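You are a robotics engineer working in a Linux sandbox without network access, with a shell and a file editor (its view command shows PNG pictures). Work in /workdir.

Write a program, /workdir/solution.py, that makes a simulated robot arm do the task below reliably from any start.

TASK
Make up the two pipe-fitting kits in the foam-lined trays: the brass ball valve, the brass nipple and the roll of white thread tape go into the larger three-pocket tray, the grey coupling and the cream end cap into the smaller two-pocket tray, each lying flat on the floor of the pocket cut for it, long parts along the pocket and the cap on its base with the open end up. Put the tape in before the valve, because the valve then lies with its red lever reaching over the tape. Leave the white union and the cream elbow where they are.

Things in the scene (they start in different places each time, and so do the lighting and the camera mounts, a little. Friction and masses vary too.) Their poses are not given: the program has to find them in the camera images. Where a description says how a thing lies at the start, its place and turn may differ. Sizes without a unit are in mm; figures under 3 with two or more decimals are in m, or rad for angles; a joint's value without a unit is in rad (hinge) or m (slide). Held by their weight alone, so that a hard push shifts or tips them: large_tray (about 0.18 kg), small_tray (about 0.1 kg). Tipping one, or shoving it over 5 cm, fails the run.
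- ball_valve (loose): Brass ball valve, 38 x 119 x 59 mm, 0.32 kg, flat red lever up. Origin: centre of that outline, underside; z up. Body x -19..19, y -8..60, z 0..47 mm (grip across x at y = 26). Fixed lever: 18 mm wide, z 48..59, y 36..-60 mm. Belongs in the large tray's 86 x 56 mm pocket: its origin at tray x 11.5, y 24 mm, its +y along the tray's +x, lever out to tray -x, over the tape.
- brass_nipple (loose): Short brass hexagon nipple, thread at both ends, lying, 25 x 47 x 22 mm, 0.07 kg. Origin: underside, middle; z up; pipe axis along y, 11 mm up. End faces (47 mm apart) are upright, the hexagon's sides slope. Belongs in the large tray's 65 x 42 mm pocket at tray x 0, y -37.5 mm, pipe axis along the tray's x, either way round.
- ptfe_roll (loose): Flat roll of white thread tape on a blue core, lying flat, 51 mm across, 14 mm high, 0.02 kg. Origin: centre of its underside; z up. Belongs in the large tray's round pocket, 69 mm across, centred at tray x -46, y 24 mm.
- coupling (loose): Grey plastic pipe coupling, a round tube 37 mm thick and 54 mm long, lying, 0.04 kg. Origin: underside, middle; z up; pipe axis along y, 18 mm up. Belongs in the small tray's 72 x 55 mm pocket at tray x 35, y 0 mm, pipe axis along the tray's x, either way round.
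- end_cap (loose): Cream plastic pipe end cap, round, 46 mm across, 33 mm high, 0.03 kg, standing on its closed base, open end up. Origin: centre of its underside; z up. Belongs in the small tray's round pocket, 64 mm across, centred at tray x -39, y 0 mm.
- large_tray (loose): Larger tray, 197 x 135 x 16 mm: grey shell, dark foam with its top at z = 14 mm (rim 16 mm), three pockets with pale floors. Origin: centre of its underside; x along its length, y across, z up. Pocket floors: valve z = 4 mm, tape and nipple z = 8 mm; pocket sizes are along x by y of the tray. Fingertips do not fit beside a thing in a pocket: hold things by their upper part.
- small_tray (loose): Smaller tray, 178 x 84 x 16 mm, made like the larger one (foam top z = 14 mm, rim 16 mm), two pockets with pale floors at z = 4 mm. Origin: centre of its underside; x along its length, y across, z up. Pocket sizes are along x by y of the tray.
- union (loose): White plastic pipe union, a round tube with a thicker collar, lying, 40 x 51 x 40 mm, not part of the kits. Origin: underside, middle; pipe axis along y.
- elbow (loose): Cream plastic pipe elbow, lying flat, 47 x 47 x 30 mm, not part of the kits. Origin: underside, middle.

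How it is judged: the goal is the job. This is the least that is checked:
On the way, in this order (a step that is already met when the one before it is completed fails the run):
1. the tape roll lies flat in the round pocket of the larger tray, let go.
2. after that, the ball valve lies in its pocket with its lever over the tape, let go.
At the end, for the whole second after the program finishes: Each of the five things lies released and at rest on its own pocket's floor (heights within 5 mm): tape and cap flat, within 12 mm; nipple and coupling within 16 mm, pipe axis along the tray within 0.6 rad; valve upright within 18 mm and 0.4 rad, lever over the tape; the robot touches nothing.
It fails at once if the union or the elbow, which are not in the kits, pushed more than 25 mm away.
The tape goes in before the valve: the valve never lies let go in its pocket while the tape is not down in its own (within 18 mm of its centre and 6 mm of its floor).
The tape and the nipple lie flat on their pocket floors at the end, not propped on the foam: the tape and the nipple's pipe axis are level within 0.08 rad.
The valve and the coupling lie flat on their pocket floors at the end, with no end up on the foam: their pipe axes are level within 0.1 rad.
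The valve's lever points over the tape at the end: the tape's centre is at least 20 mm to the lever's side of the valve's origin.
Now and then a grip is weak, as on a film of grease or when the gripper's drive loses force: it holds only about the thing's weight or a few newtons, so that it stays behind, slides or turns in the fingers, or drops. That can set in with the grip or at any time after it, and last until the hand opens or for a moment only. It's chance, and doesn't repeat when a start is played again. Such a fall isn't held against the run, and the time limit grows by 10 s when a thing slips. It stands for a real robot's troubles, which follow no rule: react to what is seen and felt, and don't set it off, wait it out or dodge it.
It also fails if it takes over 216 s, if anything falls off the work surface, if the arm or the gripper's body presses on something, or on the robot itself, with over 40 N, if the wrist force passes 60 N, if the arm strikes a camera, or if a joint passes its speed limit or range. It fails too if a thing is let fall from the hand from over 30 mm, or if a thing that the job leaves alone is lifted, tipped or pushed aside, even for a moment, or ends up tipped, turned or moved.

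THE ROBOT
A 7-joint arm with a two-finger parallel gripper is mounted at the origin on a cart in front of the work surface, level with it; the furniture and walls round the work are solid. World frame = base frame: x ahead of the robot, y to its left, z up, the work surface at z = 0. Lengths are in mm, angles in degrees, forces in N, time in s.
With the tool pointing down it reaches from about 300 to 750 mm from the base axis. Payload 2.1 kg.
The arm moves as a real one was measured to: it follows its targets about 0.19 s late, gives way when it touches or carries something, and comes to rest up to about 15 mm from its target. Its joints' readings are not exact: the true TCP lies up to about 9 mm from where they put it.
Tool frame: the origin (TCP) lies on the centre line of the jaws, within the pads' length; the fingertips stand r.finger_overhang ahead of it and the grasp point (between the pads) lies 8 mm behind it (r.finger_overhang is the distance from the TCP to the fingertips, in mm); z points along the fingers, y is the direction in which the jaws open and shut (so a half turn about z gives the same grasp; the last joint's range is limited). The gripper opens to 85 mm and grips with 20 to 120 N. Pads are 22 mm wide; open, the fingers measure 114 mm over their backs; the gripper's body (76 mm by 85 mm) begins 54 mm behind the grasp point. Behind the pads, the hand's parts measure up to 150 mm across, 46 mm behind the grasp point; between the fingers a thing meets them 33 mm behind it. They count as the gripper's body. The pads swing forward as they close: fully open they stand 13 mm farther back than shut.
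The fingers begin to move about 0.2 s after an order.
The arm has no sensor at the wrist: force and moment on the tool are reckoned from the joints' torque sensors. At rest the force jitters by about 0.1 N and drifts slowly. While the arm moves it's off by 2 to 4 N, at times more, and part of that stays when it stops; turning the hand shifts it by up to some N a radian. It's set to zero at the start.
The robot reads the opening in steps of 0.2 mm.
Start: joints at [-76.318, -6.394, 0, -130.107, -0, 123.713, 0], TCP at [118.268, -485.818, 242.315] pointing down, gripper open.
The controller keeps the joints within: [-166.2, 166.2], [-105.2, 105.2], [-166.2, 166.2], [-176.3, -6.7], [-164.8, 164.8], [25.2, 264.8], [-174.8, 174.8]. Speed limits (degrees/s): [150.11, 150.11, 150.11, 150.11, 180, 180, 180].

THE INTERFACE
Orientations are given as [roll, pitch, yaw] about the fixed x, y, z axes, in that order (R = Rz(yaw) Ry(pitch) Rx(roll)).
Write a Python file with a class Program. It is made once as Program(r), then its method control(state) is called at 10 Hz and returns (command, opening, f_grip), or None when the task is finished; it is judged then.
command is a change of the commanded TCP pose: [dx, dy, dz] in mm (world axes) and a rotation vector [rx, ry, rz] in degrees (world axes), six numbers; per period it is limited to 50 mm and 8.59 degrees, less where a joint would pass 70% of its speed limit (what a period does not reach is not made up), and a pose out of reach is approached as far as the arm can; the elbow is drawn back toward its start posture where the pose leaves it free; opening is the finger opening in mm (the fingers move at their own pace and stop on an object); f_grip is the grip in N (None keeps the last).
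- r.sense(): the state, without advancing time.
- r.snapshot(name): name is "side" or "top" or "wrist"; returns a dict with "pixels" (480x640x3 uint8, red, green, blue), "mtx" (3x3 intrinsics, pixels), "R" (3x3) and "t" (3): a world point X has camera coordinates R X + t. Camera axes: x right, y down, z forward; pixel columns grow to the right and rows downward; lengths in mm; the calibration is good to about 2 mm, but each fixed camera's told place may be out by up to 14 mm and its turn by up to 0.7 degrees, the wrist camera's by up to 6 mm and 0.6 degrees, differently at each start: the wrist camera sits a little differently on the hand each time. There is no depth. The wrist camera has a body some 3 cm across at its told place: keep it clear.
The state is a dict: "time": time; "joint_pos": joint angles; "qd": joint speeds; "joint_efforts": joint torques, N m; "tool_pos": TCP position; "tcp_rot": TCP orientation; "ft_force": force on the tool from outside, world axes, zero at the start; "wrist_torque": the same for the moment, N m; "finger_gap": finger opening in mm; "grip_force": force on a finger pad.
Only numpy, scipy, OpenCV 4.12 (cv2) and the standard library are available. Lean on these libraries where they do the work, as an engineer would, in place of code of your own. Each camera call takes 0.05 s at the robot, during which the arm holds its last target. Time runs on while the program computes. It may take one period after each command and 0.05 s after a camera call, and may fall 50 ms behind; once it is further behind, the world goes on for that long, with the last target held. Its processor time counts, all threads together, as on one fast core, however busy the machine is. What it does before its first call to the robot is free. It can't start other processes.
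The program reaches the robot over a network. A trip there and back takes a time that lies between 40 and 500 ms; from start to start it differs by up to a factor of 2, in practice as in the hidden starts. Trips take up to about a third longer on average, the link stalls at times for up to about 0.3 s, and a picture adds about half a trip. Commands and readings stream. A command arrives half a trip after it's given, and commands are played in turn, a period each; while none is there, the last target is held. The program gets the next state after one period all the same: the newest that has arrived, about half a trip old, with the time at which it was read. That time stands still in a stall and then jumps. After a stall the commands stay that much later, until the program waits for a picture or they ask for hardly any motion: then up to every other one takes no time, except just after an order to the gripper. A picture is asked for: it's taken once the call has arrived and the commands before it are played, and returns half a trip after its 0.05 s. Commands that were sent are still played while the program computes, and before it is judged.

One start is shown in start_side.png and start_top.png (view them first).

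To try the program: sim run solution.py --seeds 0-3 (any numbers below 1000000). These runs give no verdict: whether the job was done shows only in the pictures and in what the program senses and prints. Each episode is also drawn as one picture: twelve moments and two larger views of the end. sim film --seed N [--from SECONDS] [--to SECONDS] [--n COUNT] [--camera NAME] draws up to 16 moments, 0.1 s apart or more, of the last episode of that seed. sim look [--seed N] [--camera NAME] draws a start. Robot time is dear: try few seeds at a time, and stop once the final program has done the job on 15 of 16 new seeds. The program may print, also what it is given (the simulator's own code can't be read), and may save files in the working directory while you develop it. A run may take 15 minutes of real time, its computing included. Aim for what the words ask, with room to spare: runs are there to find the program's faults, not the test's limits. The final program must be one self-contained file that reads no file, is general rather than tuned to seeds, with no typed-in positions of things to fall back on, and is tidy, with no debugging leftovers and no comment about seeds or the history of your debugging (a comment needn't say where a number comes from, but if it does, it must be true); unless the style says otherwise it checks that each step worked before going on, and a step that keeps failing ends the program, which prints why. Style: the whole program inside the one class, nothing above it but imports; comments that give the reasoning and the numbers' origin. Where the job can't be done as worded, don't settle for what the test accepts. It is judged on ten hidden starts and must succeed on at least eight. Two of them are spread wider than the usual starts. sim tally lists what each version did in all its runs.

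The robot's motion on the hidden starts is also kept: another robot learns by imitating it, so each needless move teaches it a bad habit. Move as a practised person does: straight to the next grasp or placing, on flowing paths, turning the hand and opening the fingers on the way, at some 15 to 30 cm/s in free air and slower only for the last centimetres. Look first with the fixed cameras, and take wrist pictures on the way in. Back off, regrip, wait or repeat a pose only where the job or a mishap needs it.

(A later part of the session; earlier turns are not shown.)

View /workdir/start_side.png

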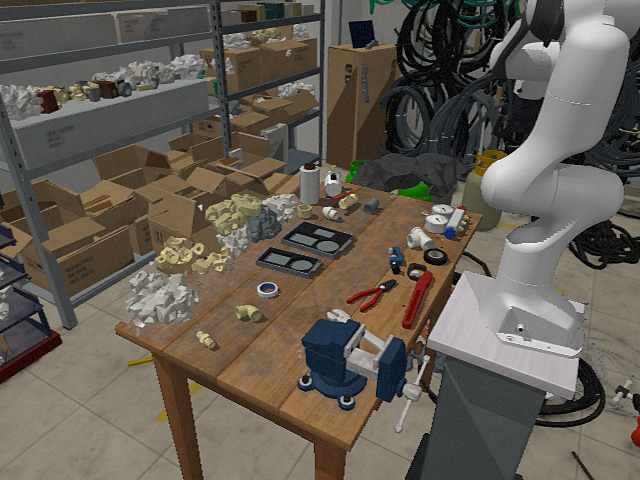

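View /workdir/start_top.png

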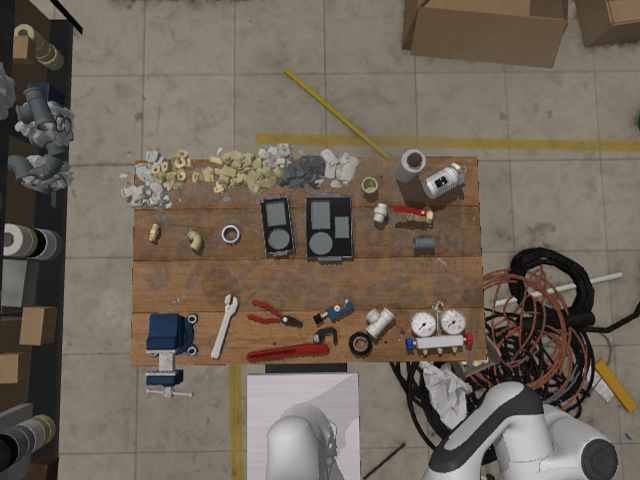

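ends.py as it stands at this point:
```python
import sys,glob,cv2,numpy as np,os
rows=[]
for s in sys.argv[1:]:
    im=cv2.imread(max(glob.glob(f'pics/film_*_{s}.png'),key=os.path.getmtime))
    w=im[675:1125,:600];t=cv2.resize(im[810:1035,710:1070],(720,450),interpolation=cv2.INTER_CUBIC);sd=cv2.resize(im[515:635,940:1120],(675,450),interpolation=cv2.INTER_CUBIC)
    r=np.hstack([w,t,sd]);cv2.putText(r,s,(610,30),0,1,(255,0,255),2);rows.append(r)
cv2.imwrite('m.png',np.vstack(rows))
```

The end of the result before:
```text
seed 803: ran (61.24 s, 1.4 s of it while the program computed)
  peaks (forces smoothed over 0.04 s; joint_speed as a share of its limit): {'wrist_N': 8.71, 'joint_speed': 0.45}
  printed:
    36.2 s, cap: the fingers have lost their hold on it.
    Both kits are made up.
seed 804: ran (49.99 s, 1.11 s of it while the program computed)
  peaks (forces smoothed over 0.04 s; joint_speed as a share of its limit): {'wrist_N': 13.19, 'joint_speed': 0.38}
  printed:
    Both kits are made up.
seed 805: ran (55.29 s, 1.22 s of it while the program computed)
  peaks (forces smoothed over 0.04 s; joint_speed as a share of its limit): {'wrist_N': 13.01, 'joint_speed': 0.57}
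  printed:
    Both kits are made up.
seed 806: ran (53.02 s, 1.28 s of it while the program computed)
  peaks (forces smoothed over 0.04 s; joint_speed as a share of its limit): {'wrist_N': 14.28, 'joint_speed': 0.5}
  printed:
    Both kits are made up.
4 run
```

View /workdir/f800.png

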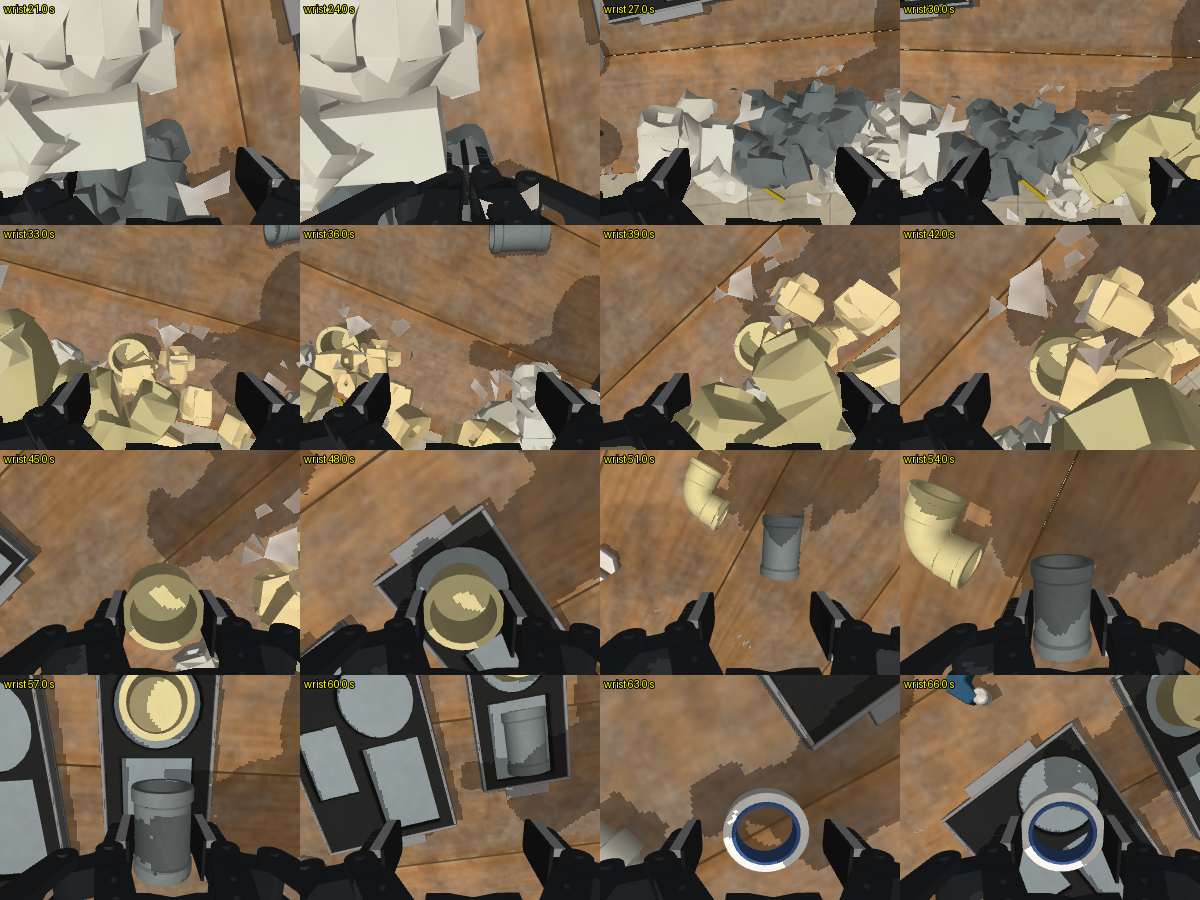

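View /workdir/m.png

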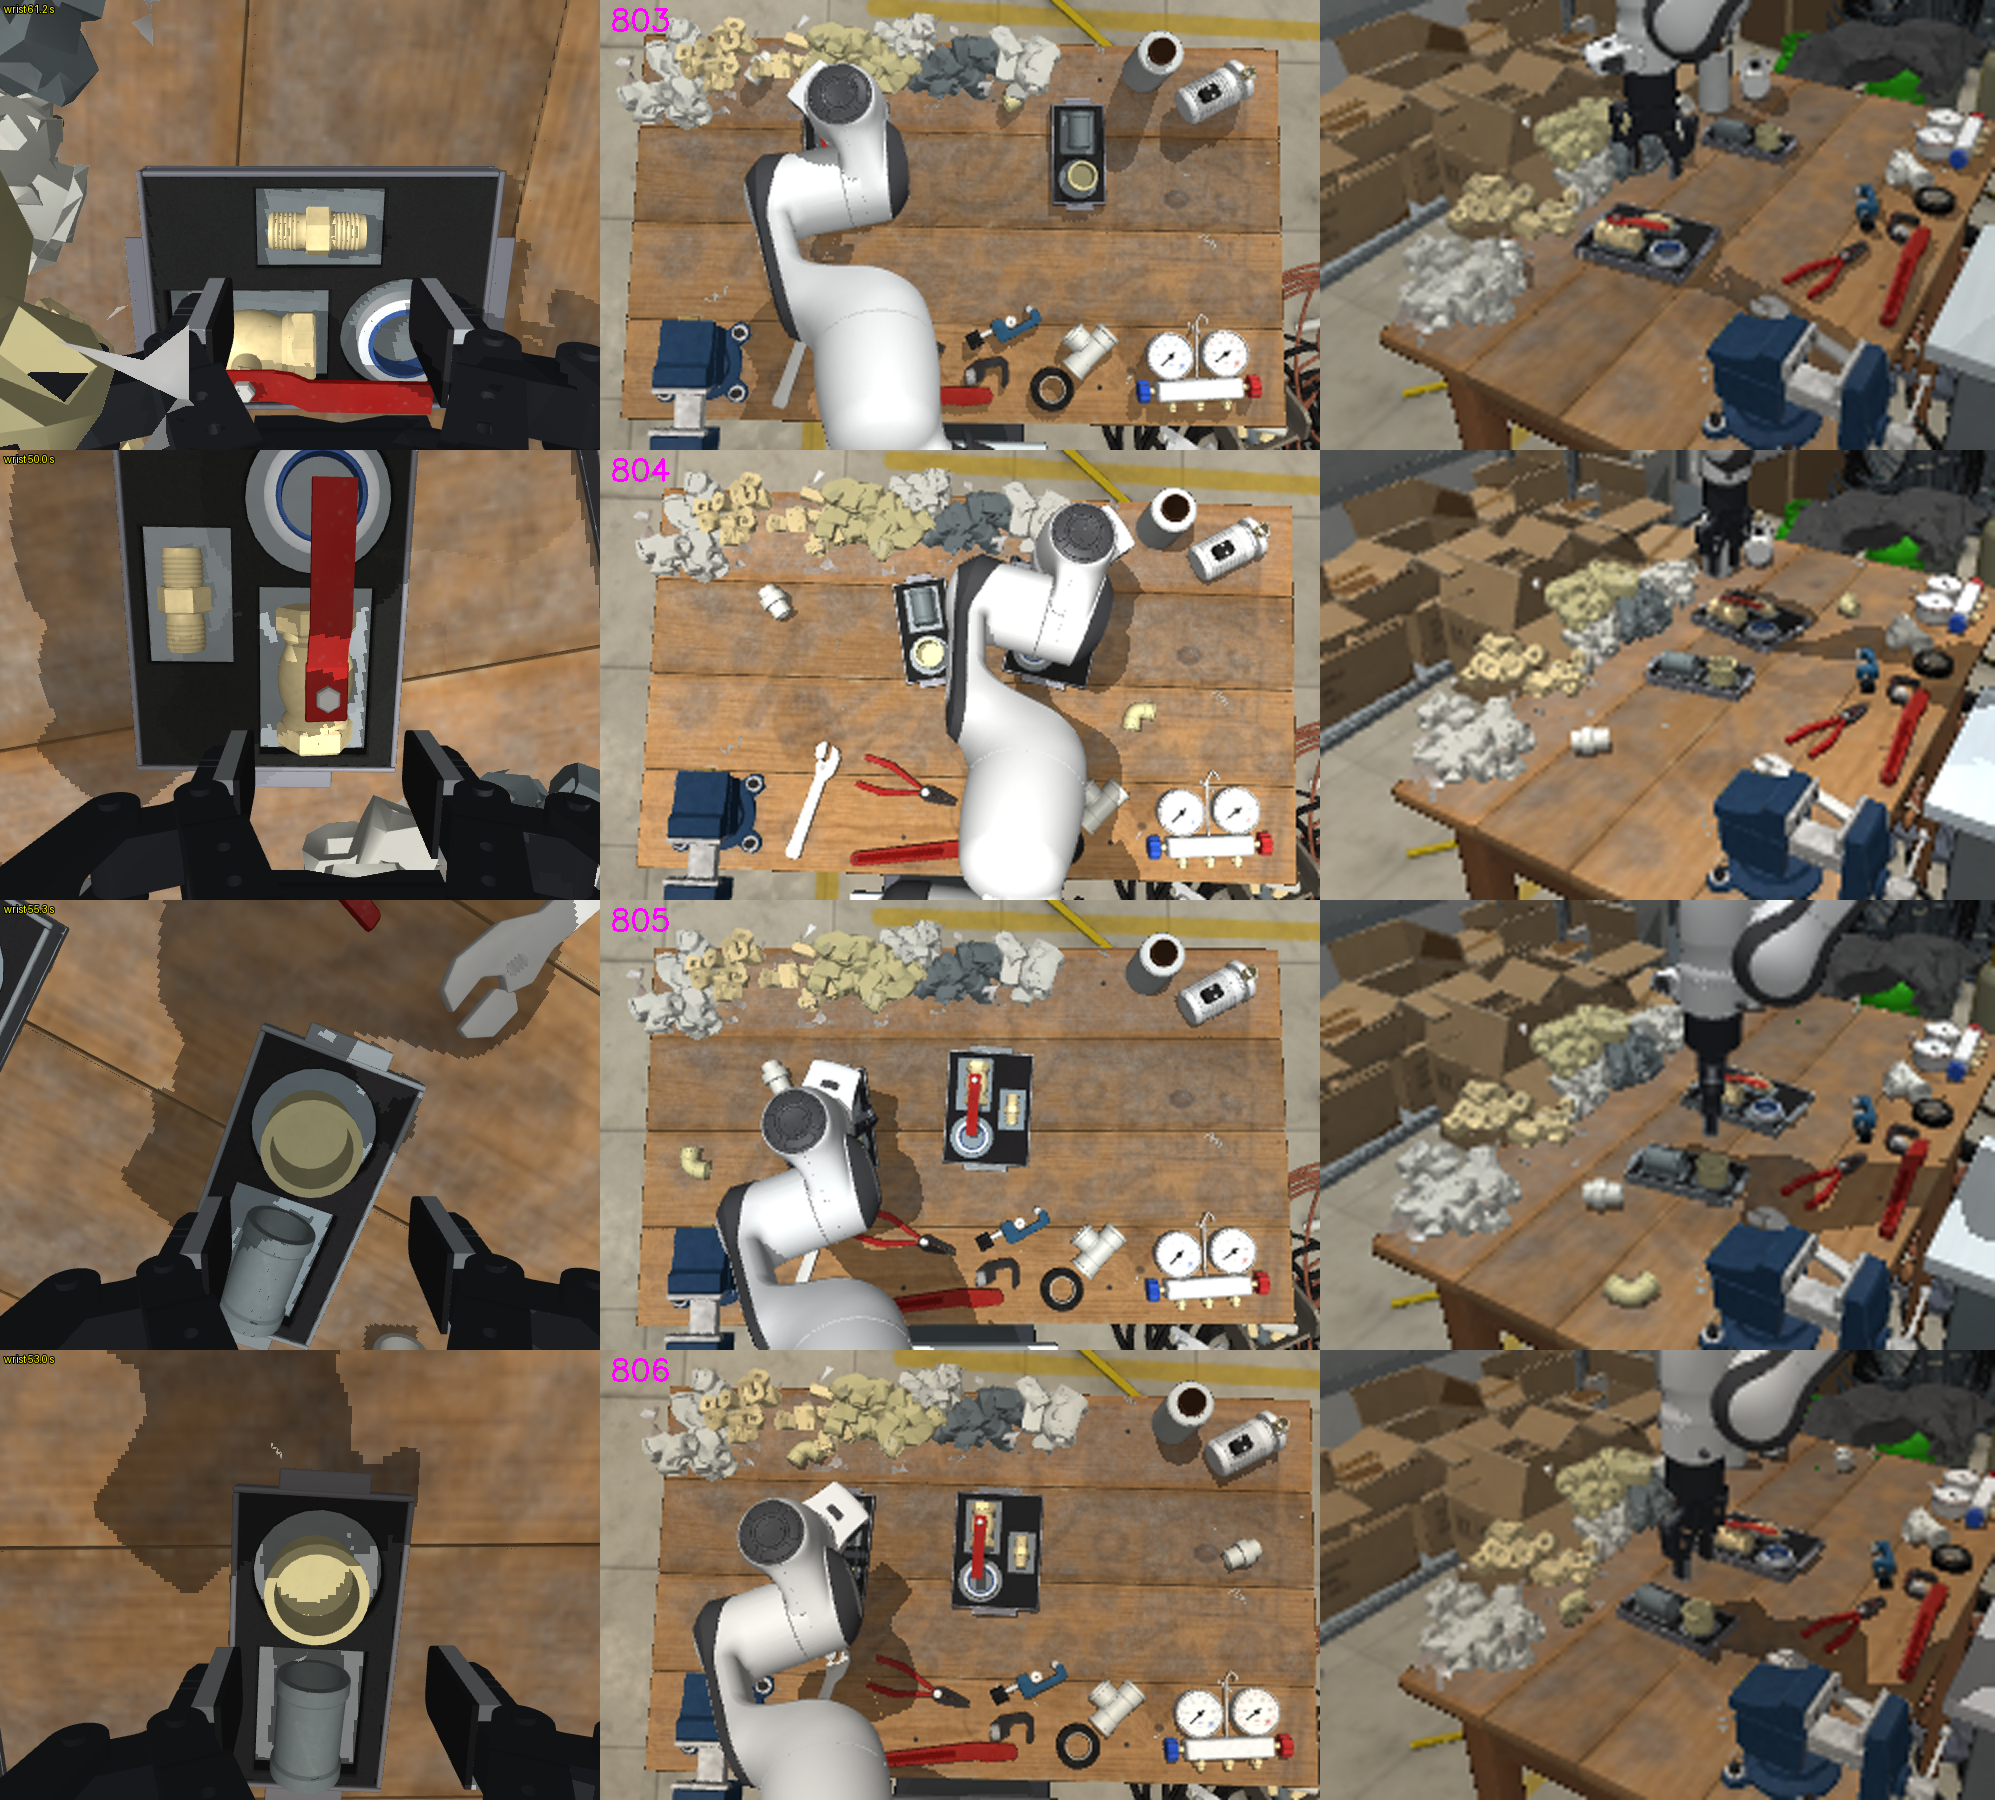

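```bash
cd /workdir && sim run solution.py --seeds 807-810 | grep -v drawn; python3 ends.py 807 808 809 810; sim film --seed 803 --from 33 --to 44 --n 12 --camera wrist; cp $(ls -t pics/part_*_803.png | head -1) f803.png
```

View /workdir/m.png

View /workdir/f803.png

```text
seed 807: ran (55.18 s, 1.23 s of it while the program computed)
  peaks (forces smoothed over 0.04 s; joint_speed as a share of its limit): {'wrist_N': 12.75, 'joint_speed': 0.53}
  printed:
    Both kits are made up.
seed 808: ran (71.23 s, 1.89 s of it while the program computed)
  peaks (forces smoothed over 0.04 s; joint_speed as a share of its limit): {'wrist_N': 6.88, 'joint_speed': 0.51}
  printed:
    7.4 s, cap: the fingers have lost their hold on it.
    Both kits are made up.
seed 809: ran (68.58 s, 1.7 s of it while the program computed)
  peaks (forces smoothed over 0.04 s; joint_speed as a share of its limit): {'wrist_N': 13.56, 'joint_speed': 0.44}
  printed:
    Both kits are made up.
seed 810: ran (54.55 s, 1.18 s of it while the program computed)
  peaks (forces smoothed over 0.04 s; joint_speed as a share of its limit): {'wrist_N': 11.07, 'joint_speed': 0.53}
  printed:
    Both kits are made up.
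4 run
picture: /workdir/pics/part_15_803.png
```

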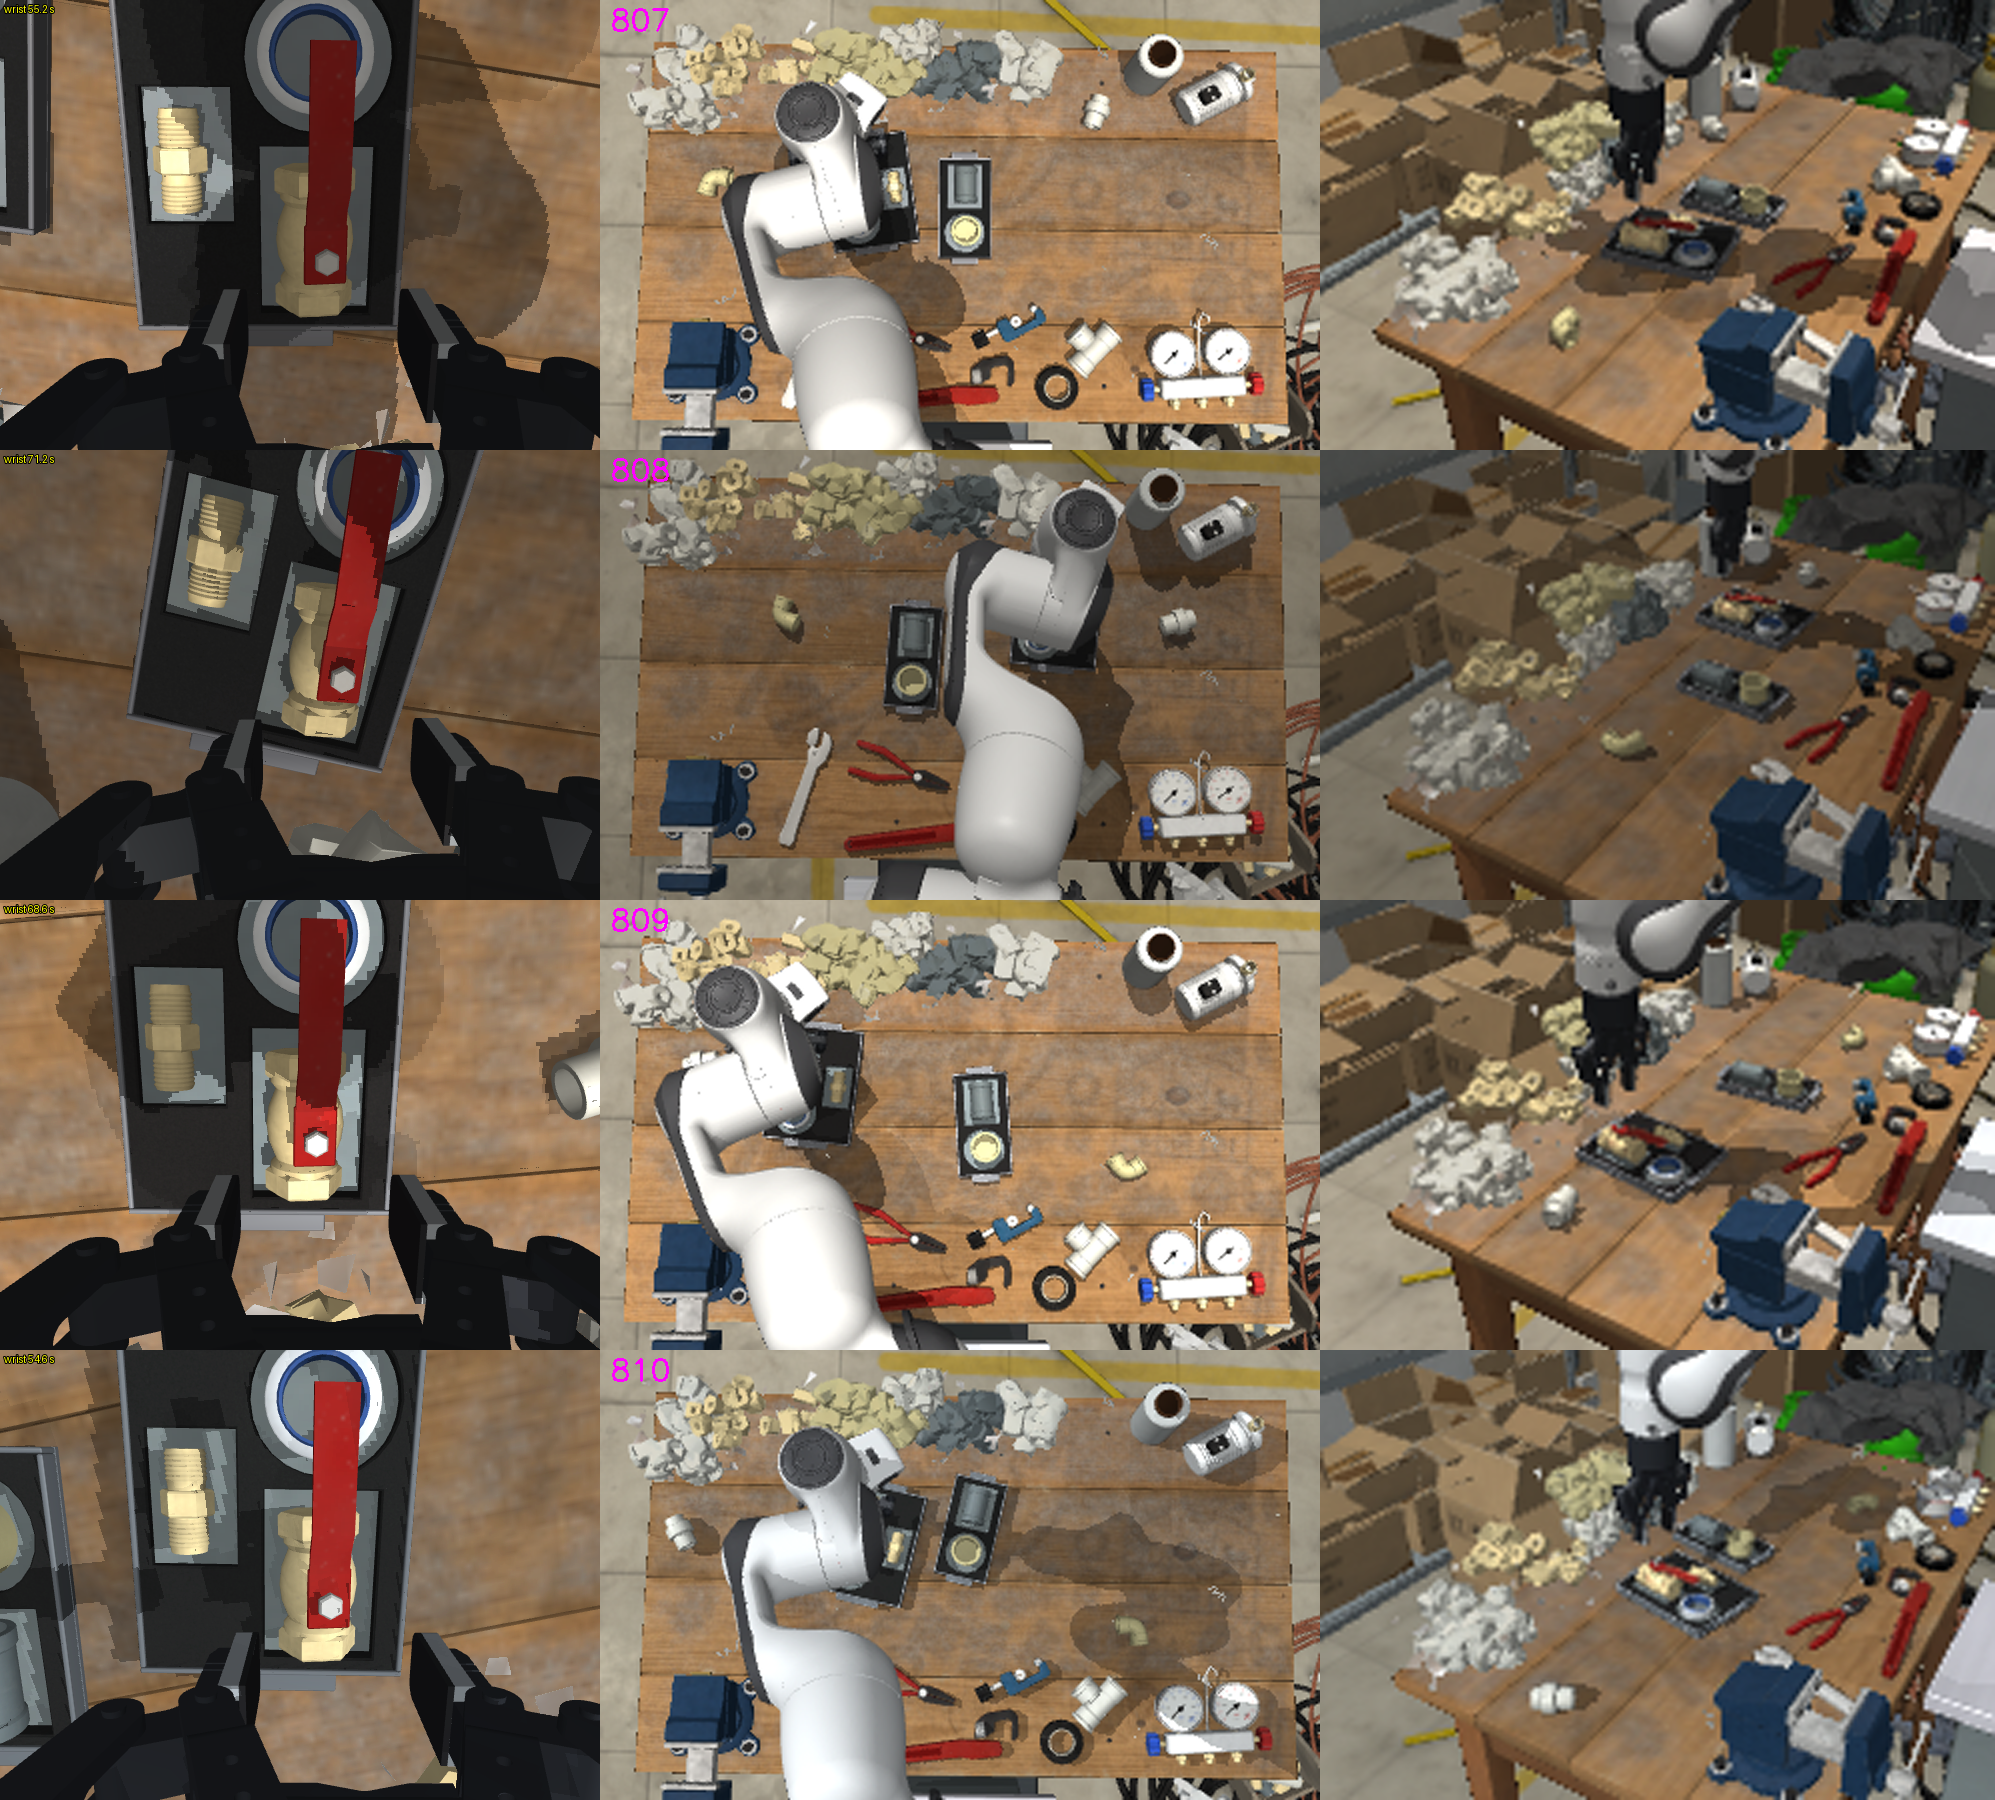

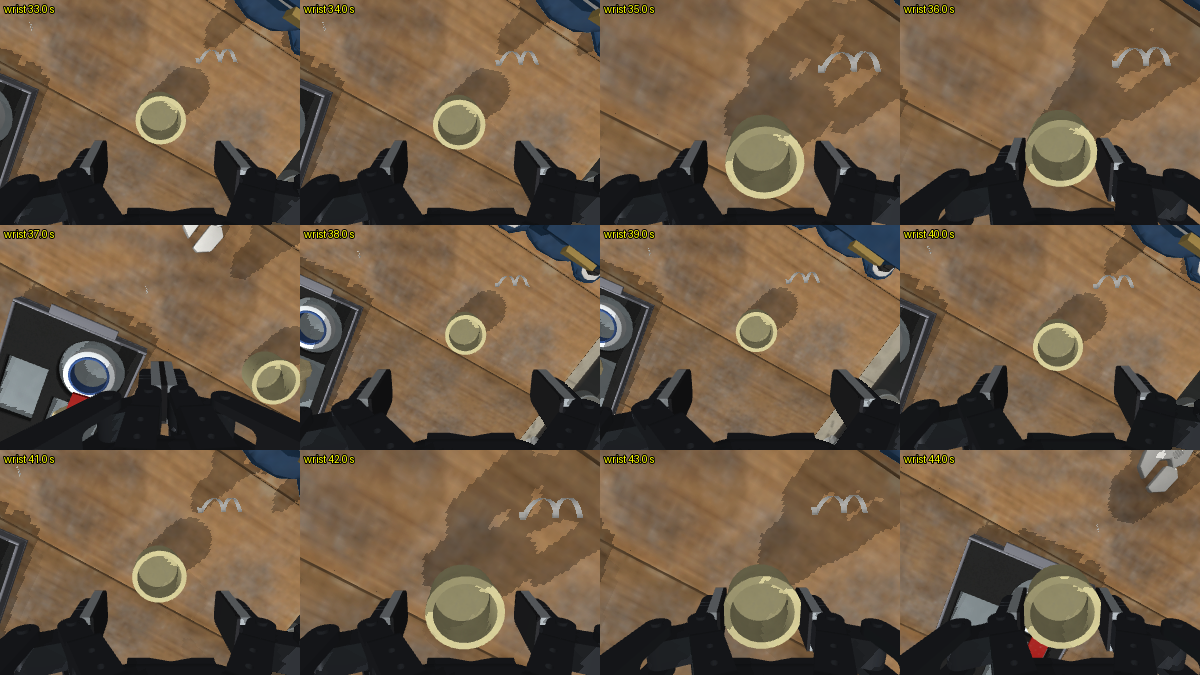

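```bash
cd /workdir && sim run solution.py --seeds 811-815 | grep -v drawn; python3 ends.py 811 812 813 814 815; sim film --seed 808 --from 4 --to 26 --n 16 --camera wrist;  sim film --seed 809 --from 2 --to 66 --n 16 --camera wrist; python3 -c "
import cv2,glob,os,numpy as np
a=[cv2.imread(max(glob.glob('pics/part_*_%d.png'%s),key=os.path.getmtime)) for s in (808,809)];cv2.imwrite('f2.png',np.vstack(a))"
```

View /workdir/m.png

View /workdir/f2.png

```text
seed 811: ran (53.87 s, 1.24 s of it while the program computed)
  peaks (forces smoothed over 0.04 s; joint_speed as a share of its limit): {'wrist_N': 10.12, 'joint_speed': 0.36}
  printed:
    Both kits are made up.
seed 812: ran (60.23 s, 1.19 s of it while the program computed)
  peaks (forces smoothed over 0.04 s; joint_speed as a share of its limit): {'wrist_N': 12.35, 'joint_speed': 0.39}
  printed:
    Both kits are made up.
seed 813: ran (48.78 s, 1.39 s of it while the program computed)
  peaks (forces smoothed over 0.04 s; joint_speed as a share of its limit): {'wrist_N': 17.04, 'joint_speed': 0.5}
  printed:
    Both kits are made up.
seed 814: ran (57.51 s, 1.31 s of it while the program computed)
  peaks (forces smoothed over 0.04 s; joint_speed as a share of its limit): {'wrist_N': 11.23, 'joint_speed': 0.34}
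  printed:
    Both kits are made up.
seed 815: ran (63.89 s, 1.69 s of it while the program computed)
  peaks (forces smoothed over 0.04 s; joint_speed as a share of its limit): {'wrist_N': 8.17, 'joint_speed': 0.5}
  printed:
    19.7 s, tape: the fingers have lost their hold on it.
    Both kits are made up.
5 run
picture: /workdir/pics/part_16_808.png
picture: /workdir/pics/part_17_809.png
```

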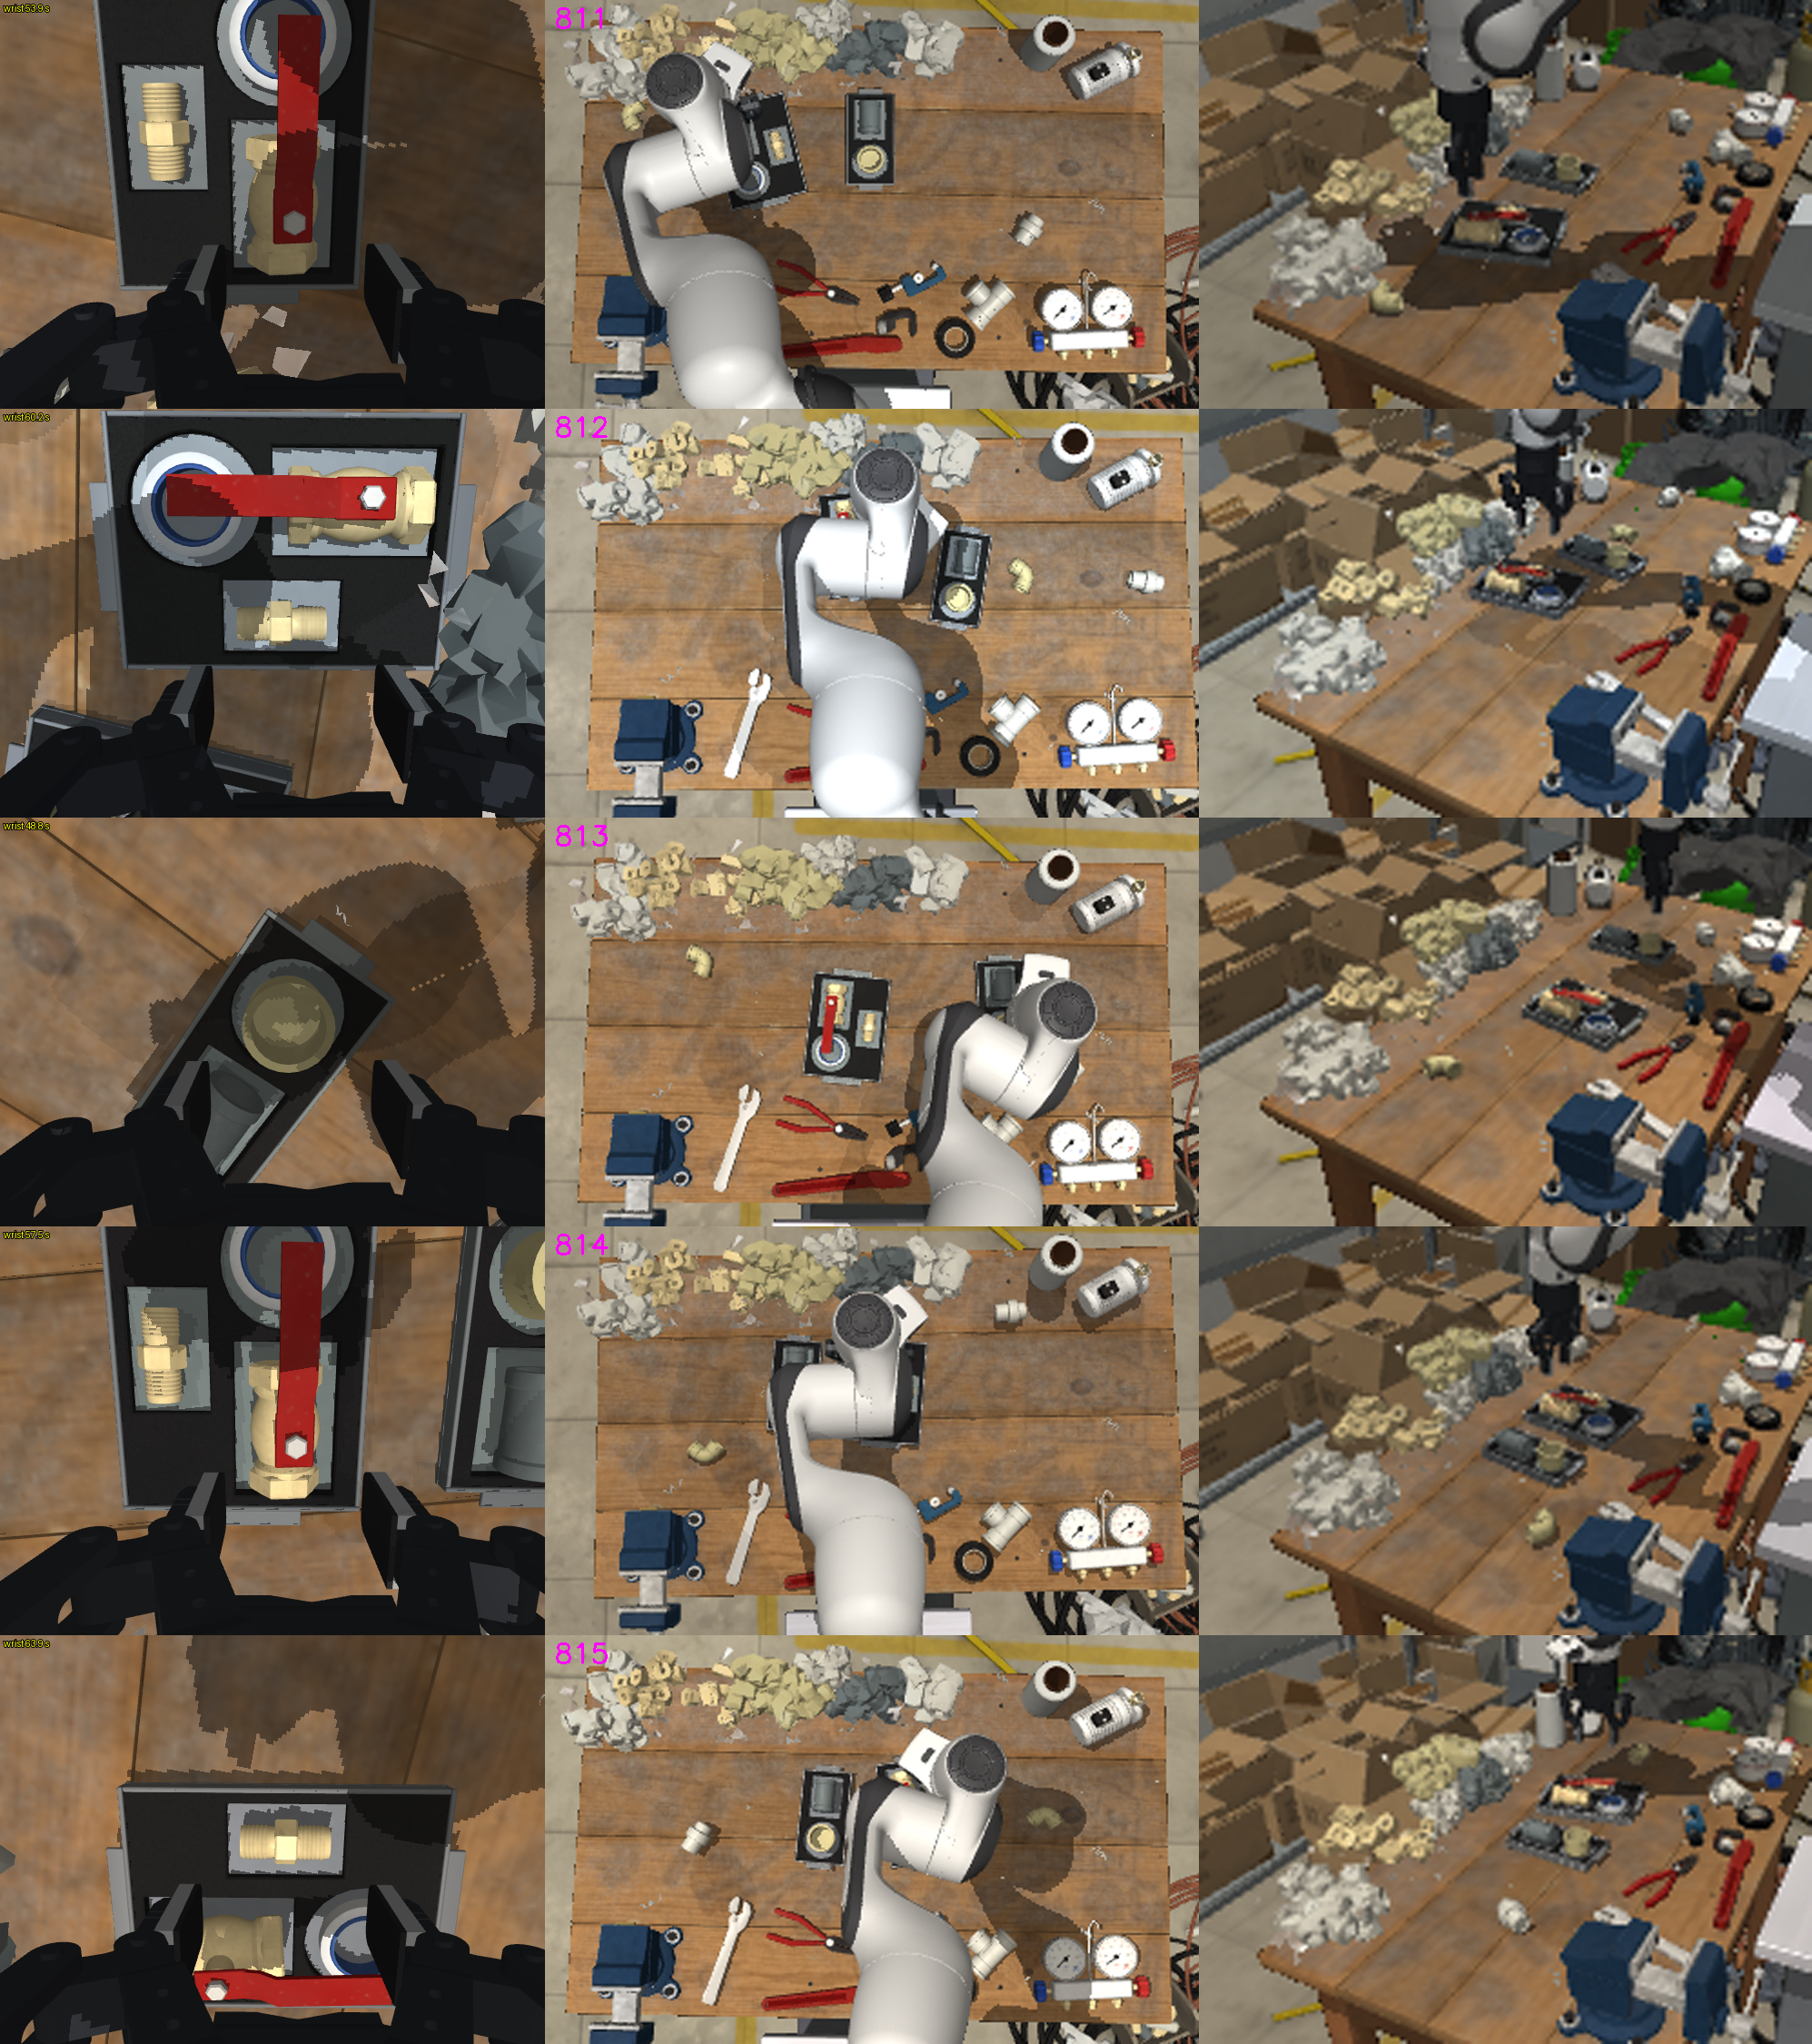

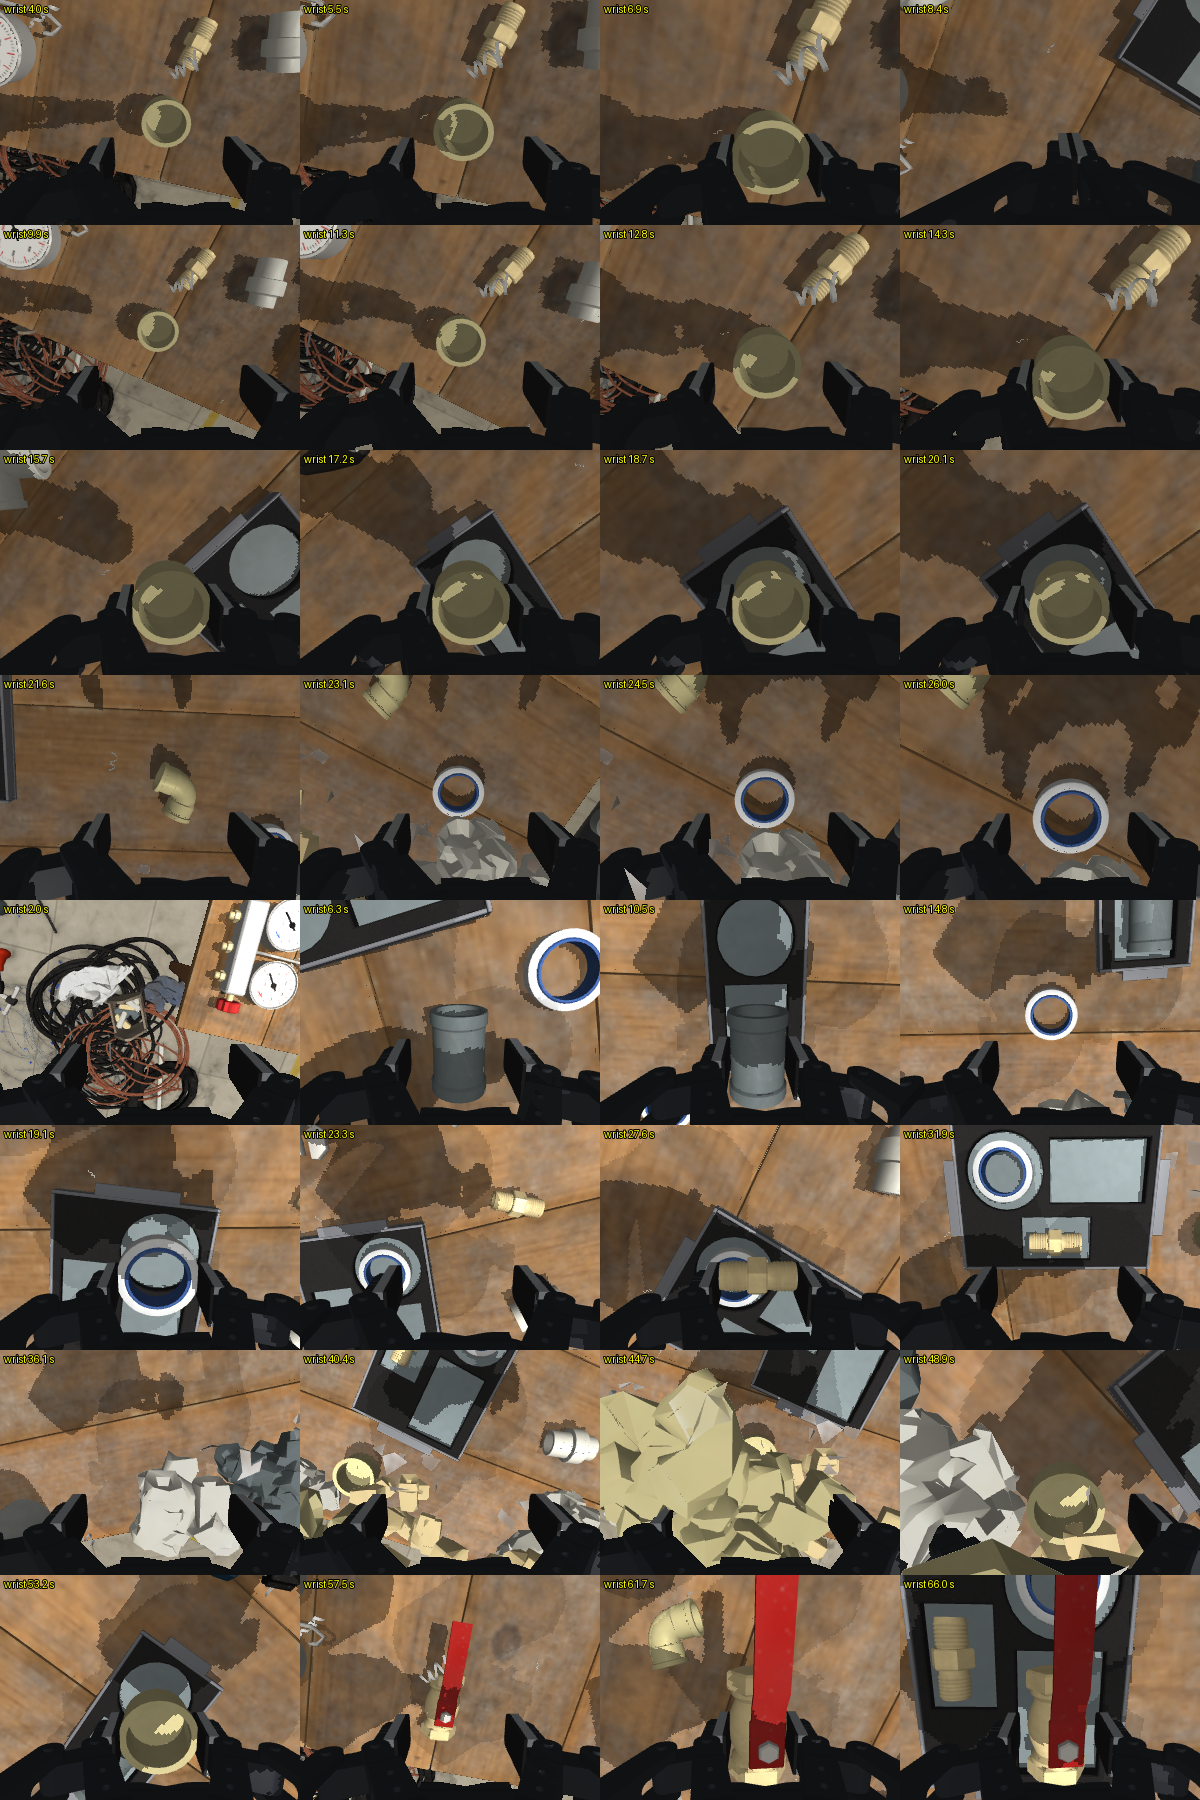

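```bash
cd /workdir && cmp solution.py sol_v9.py && echo unchanged; grep -nEi "seed|debug|open\(|pickle|TODO" solution.py; sim tally | tail -25
```

```text
unchanged
versions 1-7: 33 runs
version 8, solution.py: 8 runs, on seeds 200-207; peak wrist force 16 N, highest fall 12 mm, largest shift of a thing to be left alone 2 mm
version 9, short.py: 1 runs, on seeds 205; peak wrist force 5 N, highest fall 0 mm, largest shift of a thing to be left alone 0 mm
version 10, solution.py: 4 runs, on seeds 300-303; peak wrist force 14 N, highest fall 3 mm, largest shift of a thing to be left alone 0 mm
version 11, short.py: 1 runs, on seeds 301; peak wrist force 14 N, highest fall 4 mm, largest shift of a thing to be left alone 0 mm
version 12, solution.py: 17 runs, on seeds 301,400-415; peak wrist force 17 N, highest fall 2 mm, largest shift of a thing to be left alone 2 mm
version 13, short.py: 1 runs, on seeds 413; peak wrist force 7 N, highest fall 0 mm, largest shift of a thing to be left alone 2 mm
version 14, solution.py: 12 runs, on seeds 413,500-510; peak wrist force 45 N, highest fall 0 mm, largest shift of a thing to be left alone 2 mm
version 15, grab.py: 3 runs, on seeds 504,508,703; peak wrist force 0 N, highest fall 0 mm, largest shift of a thing to be left alone 2 mm
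version 16, solution.py: 12 runs, on seeds 600-611; peak wrist force 16 N, highest fall 20 mm, largest shift of a thing to be left alone 1 mm
version 17, short2.py: 4 runs, on seeds 605,608; peak wrist force 6 N, highest fall 0 mm, largest shift of a thing to be left alone 1 mm
version 18, solution.py: 4 runs, on seeds 700-703; peak wrist force 16 N, highest fall 0 mm, largest shift of a thing to be left alone 0 mm
version 19, solution.py as it stands: 17 runs, on seeds 703,800-815; peak wrist force 17 N, highest fall 0 mm, largest shift of a thing to be left alone 2 mm
```

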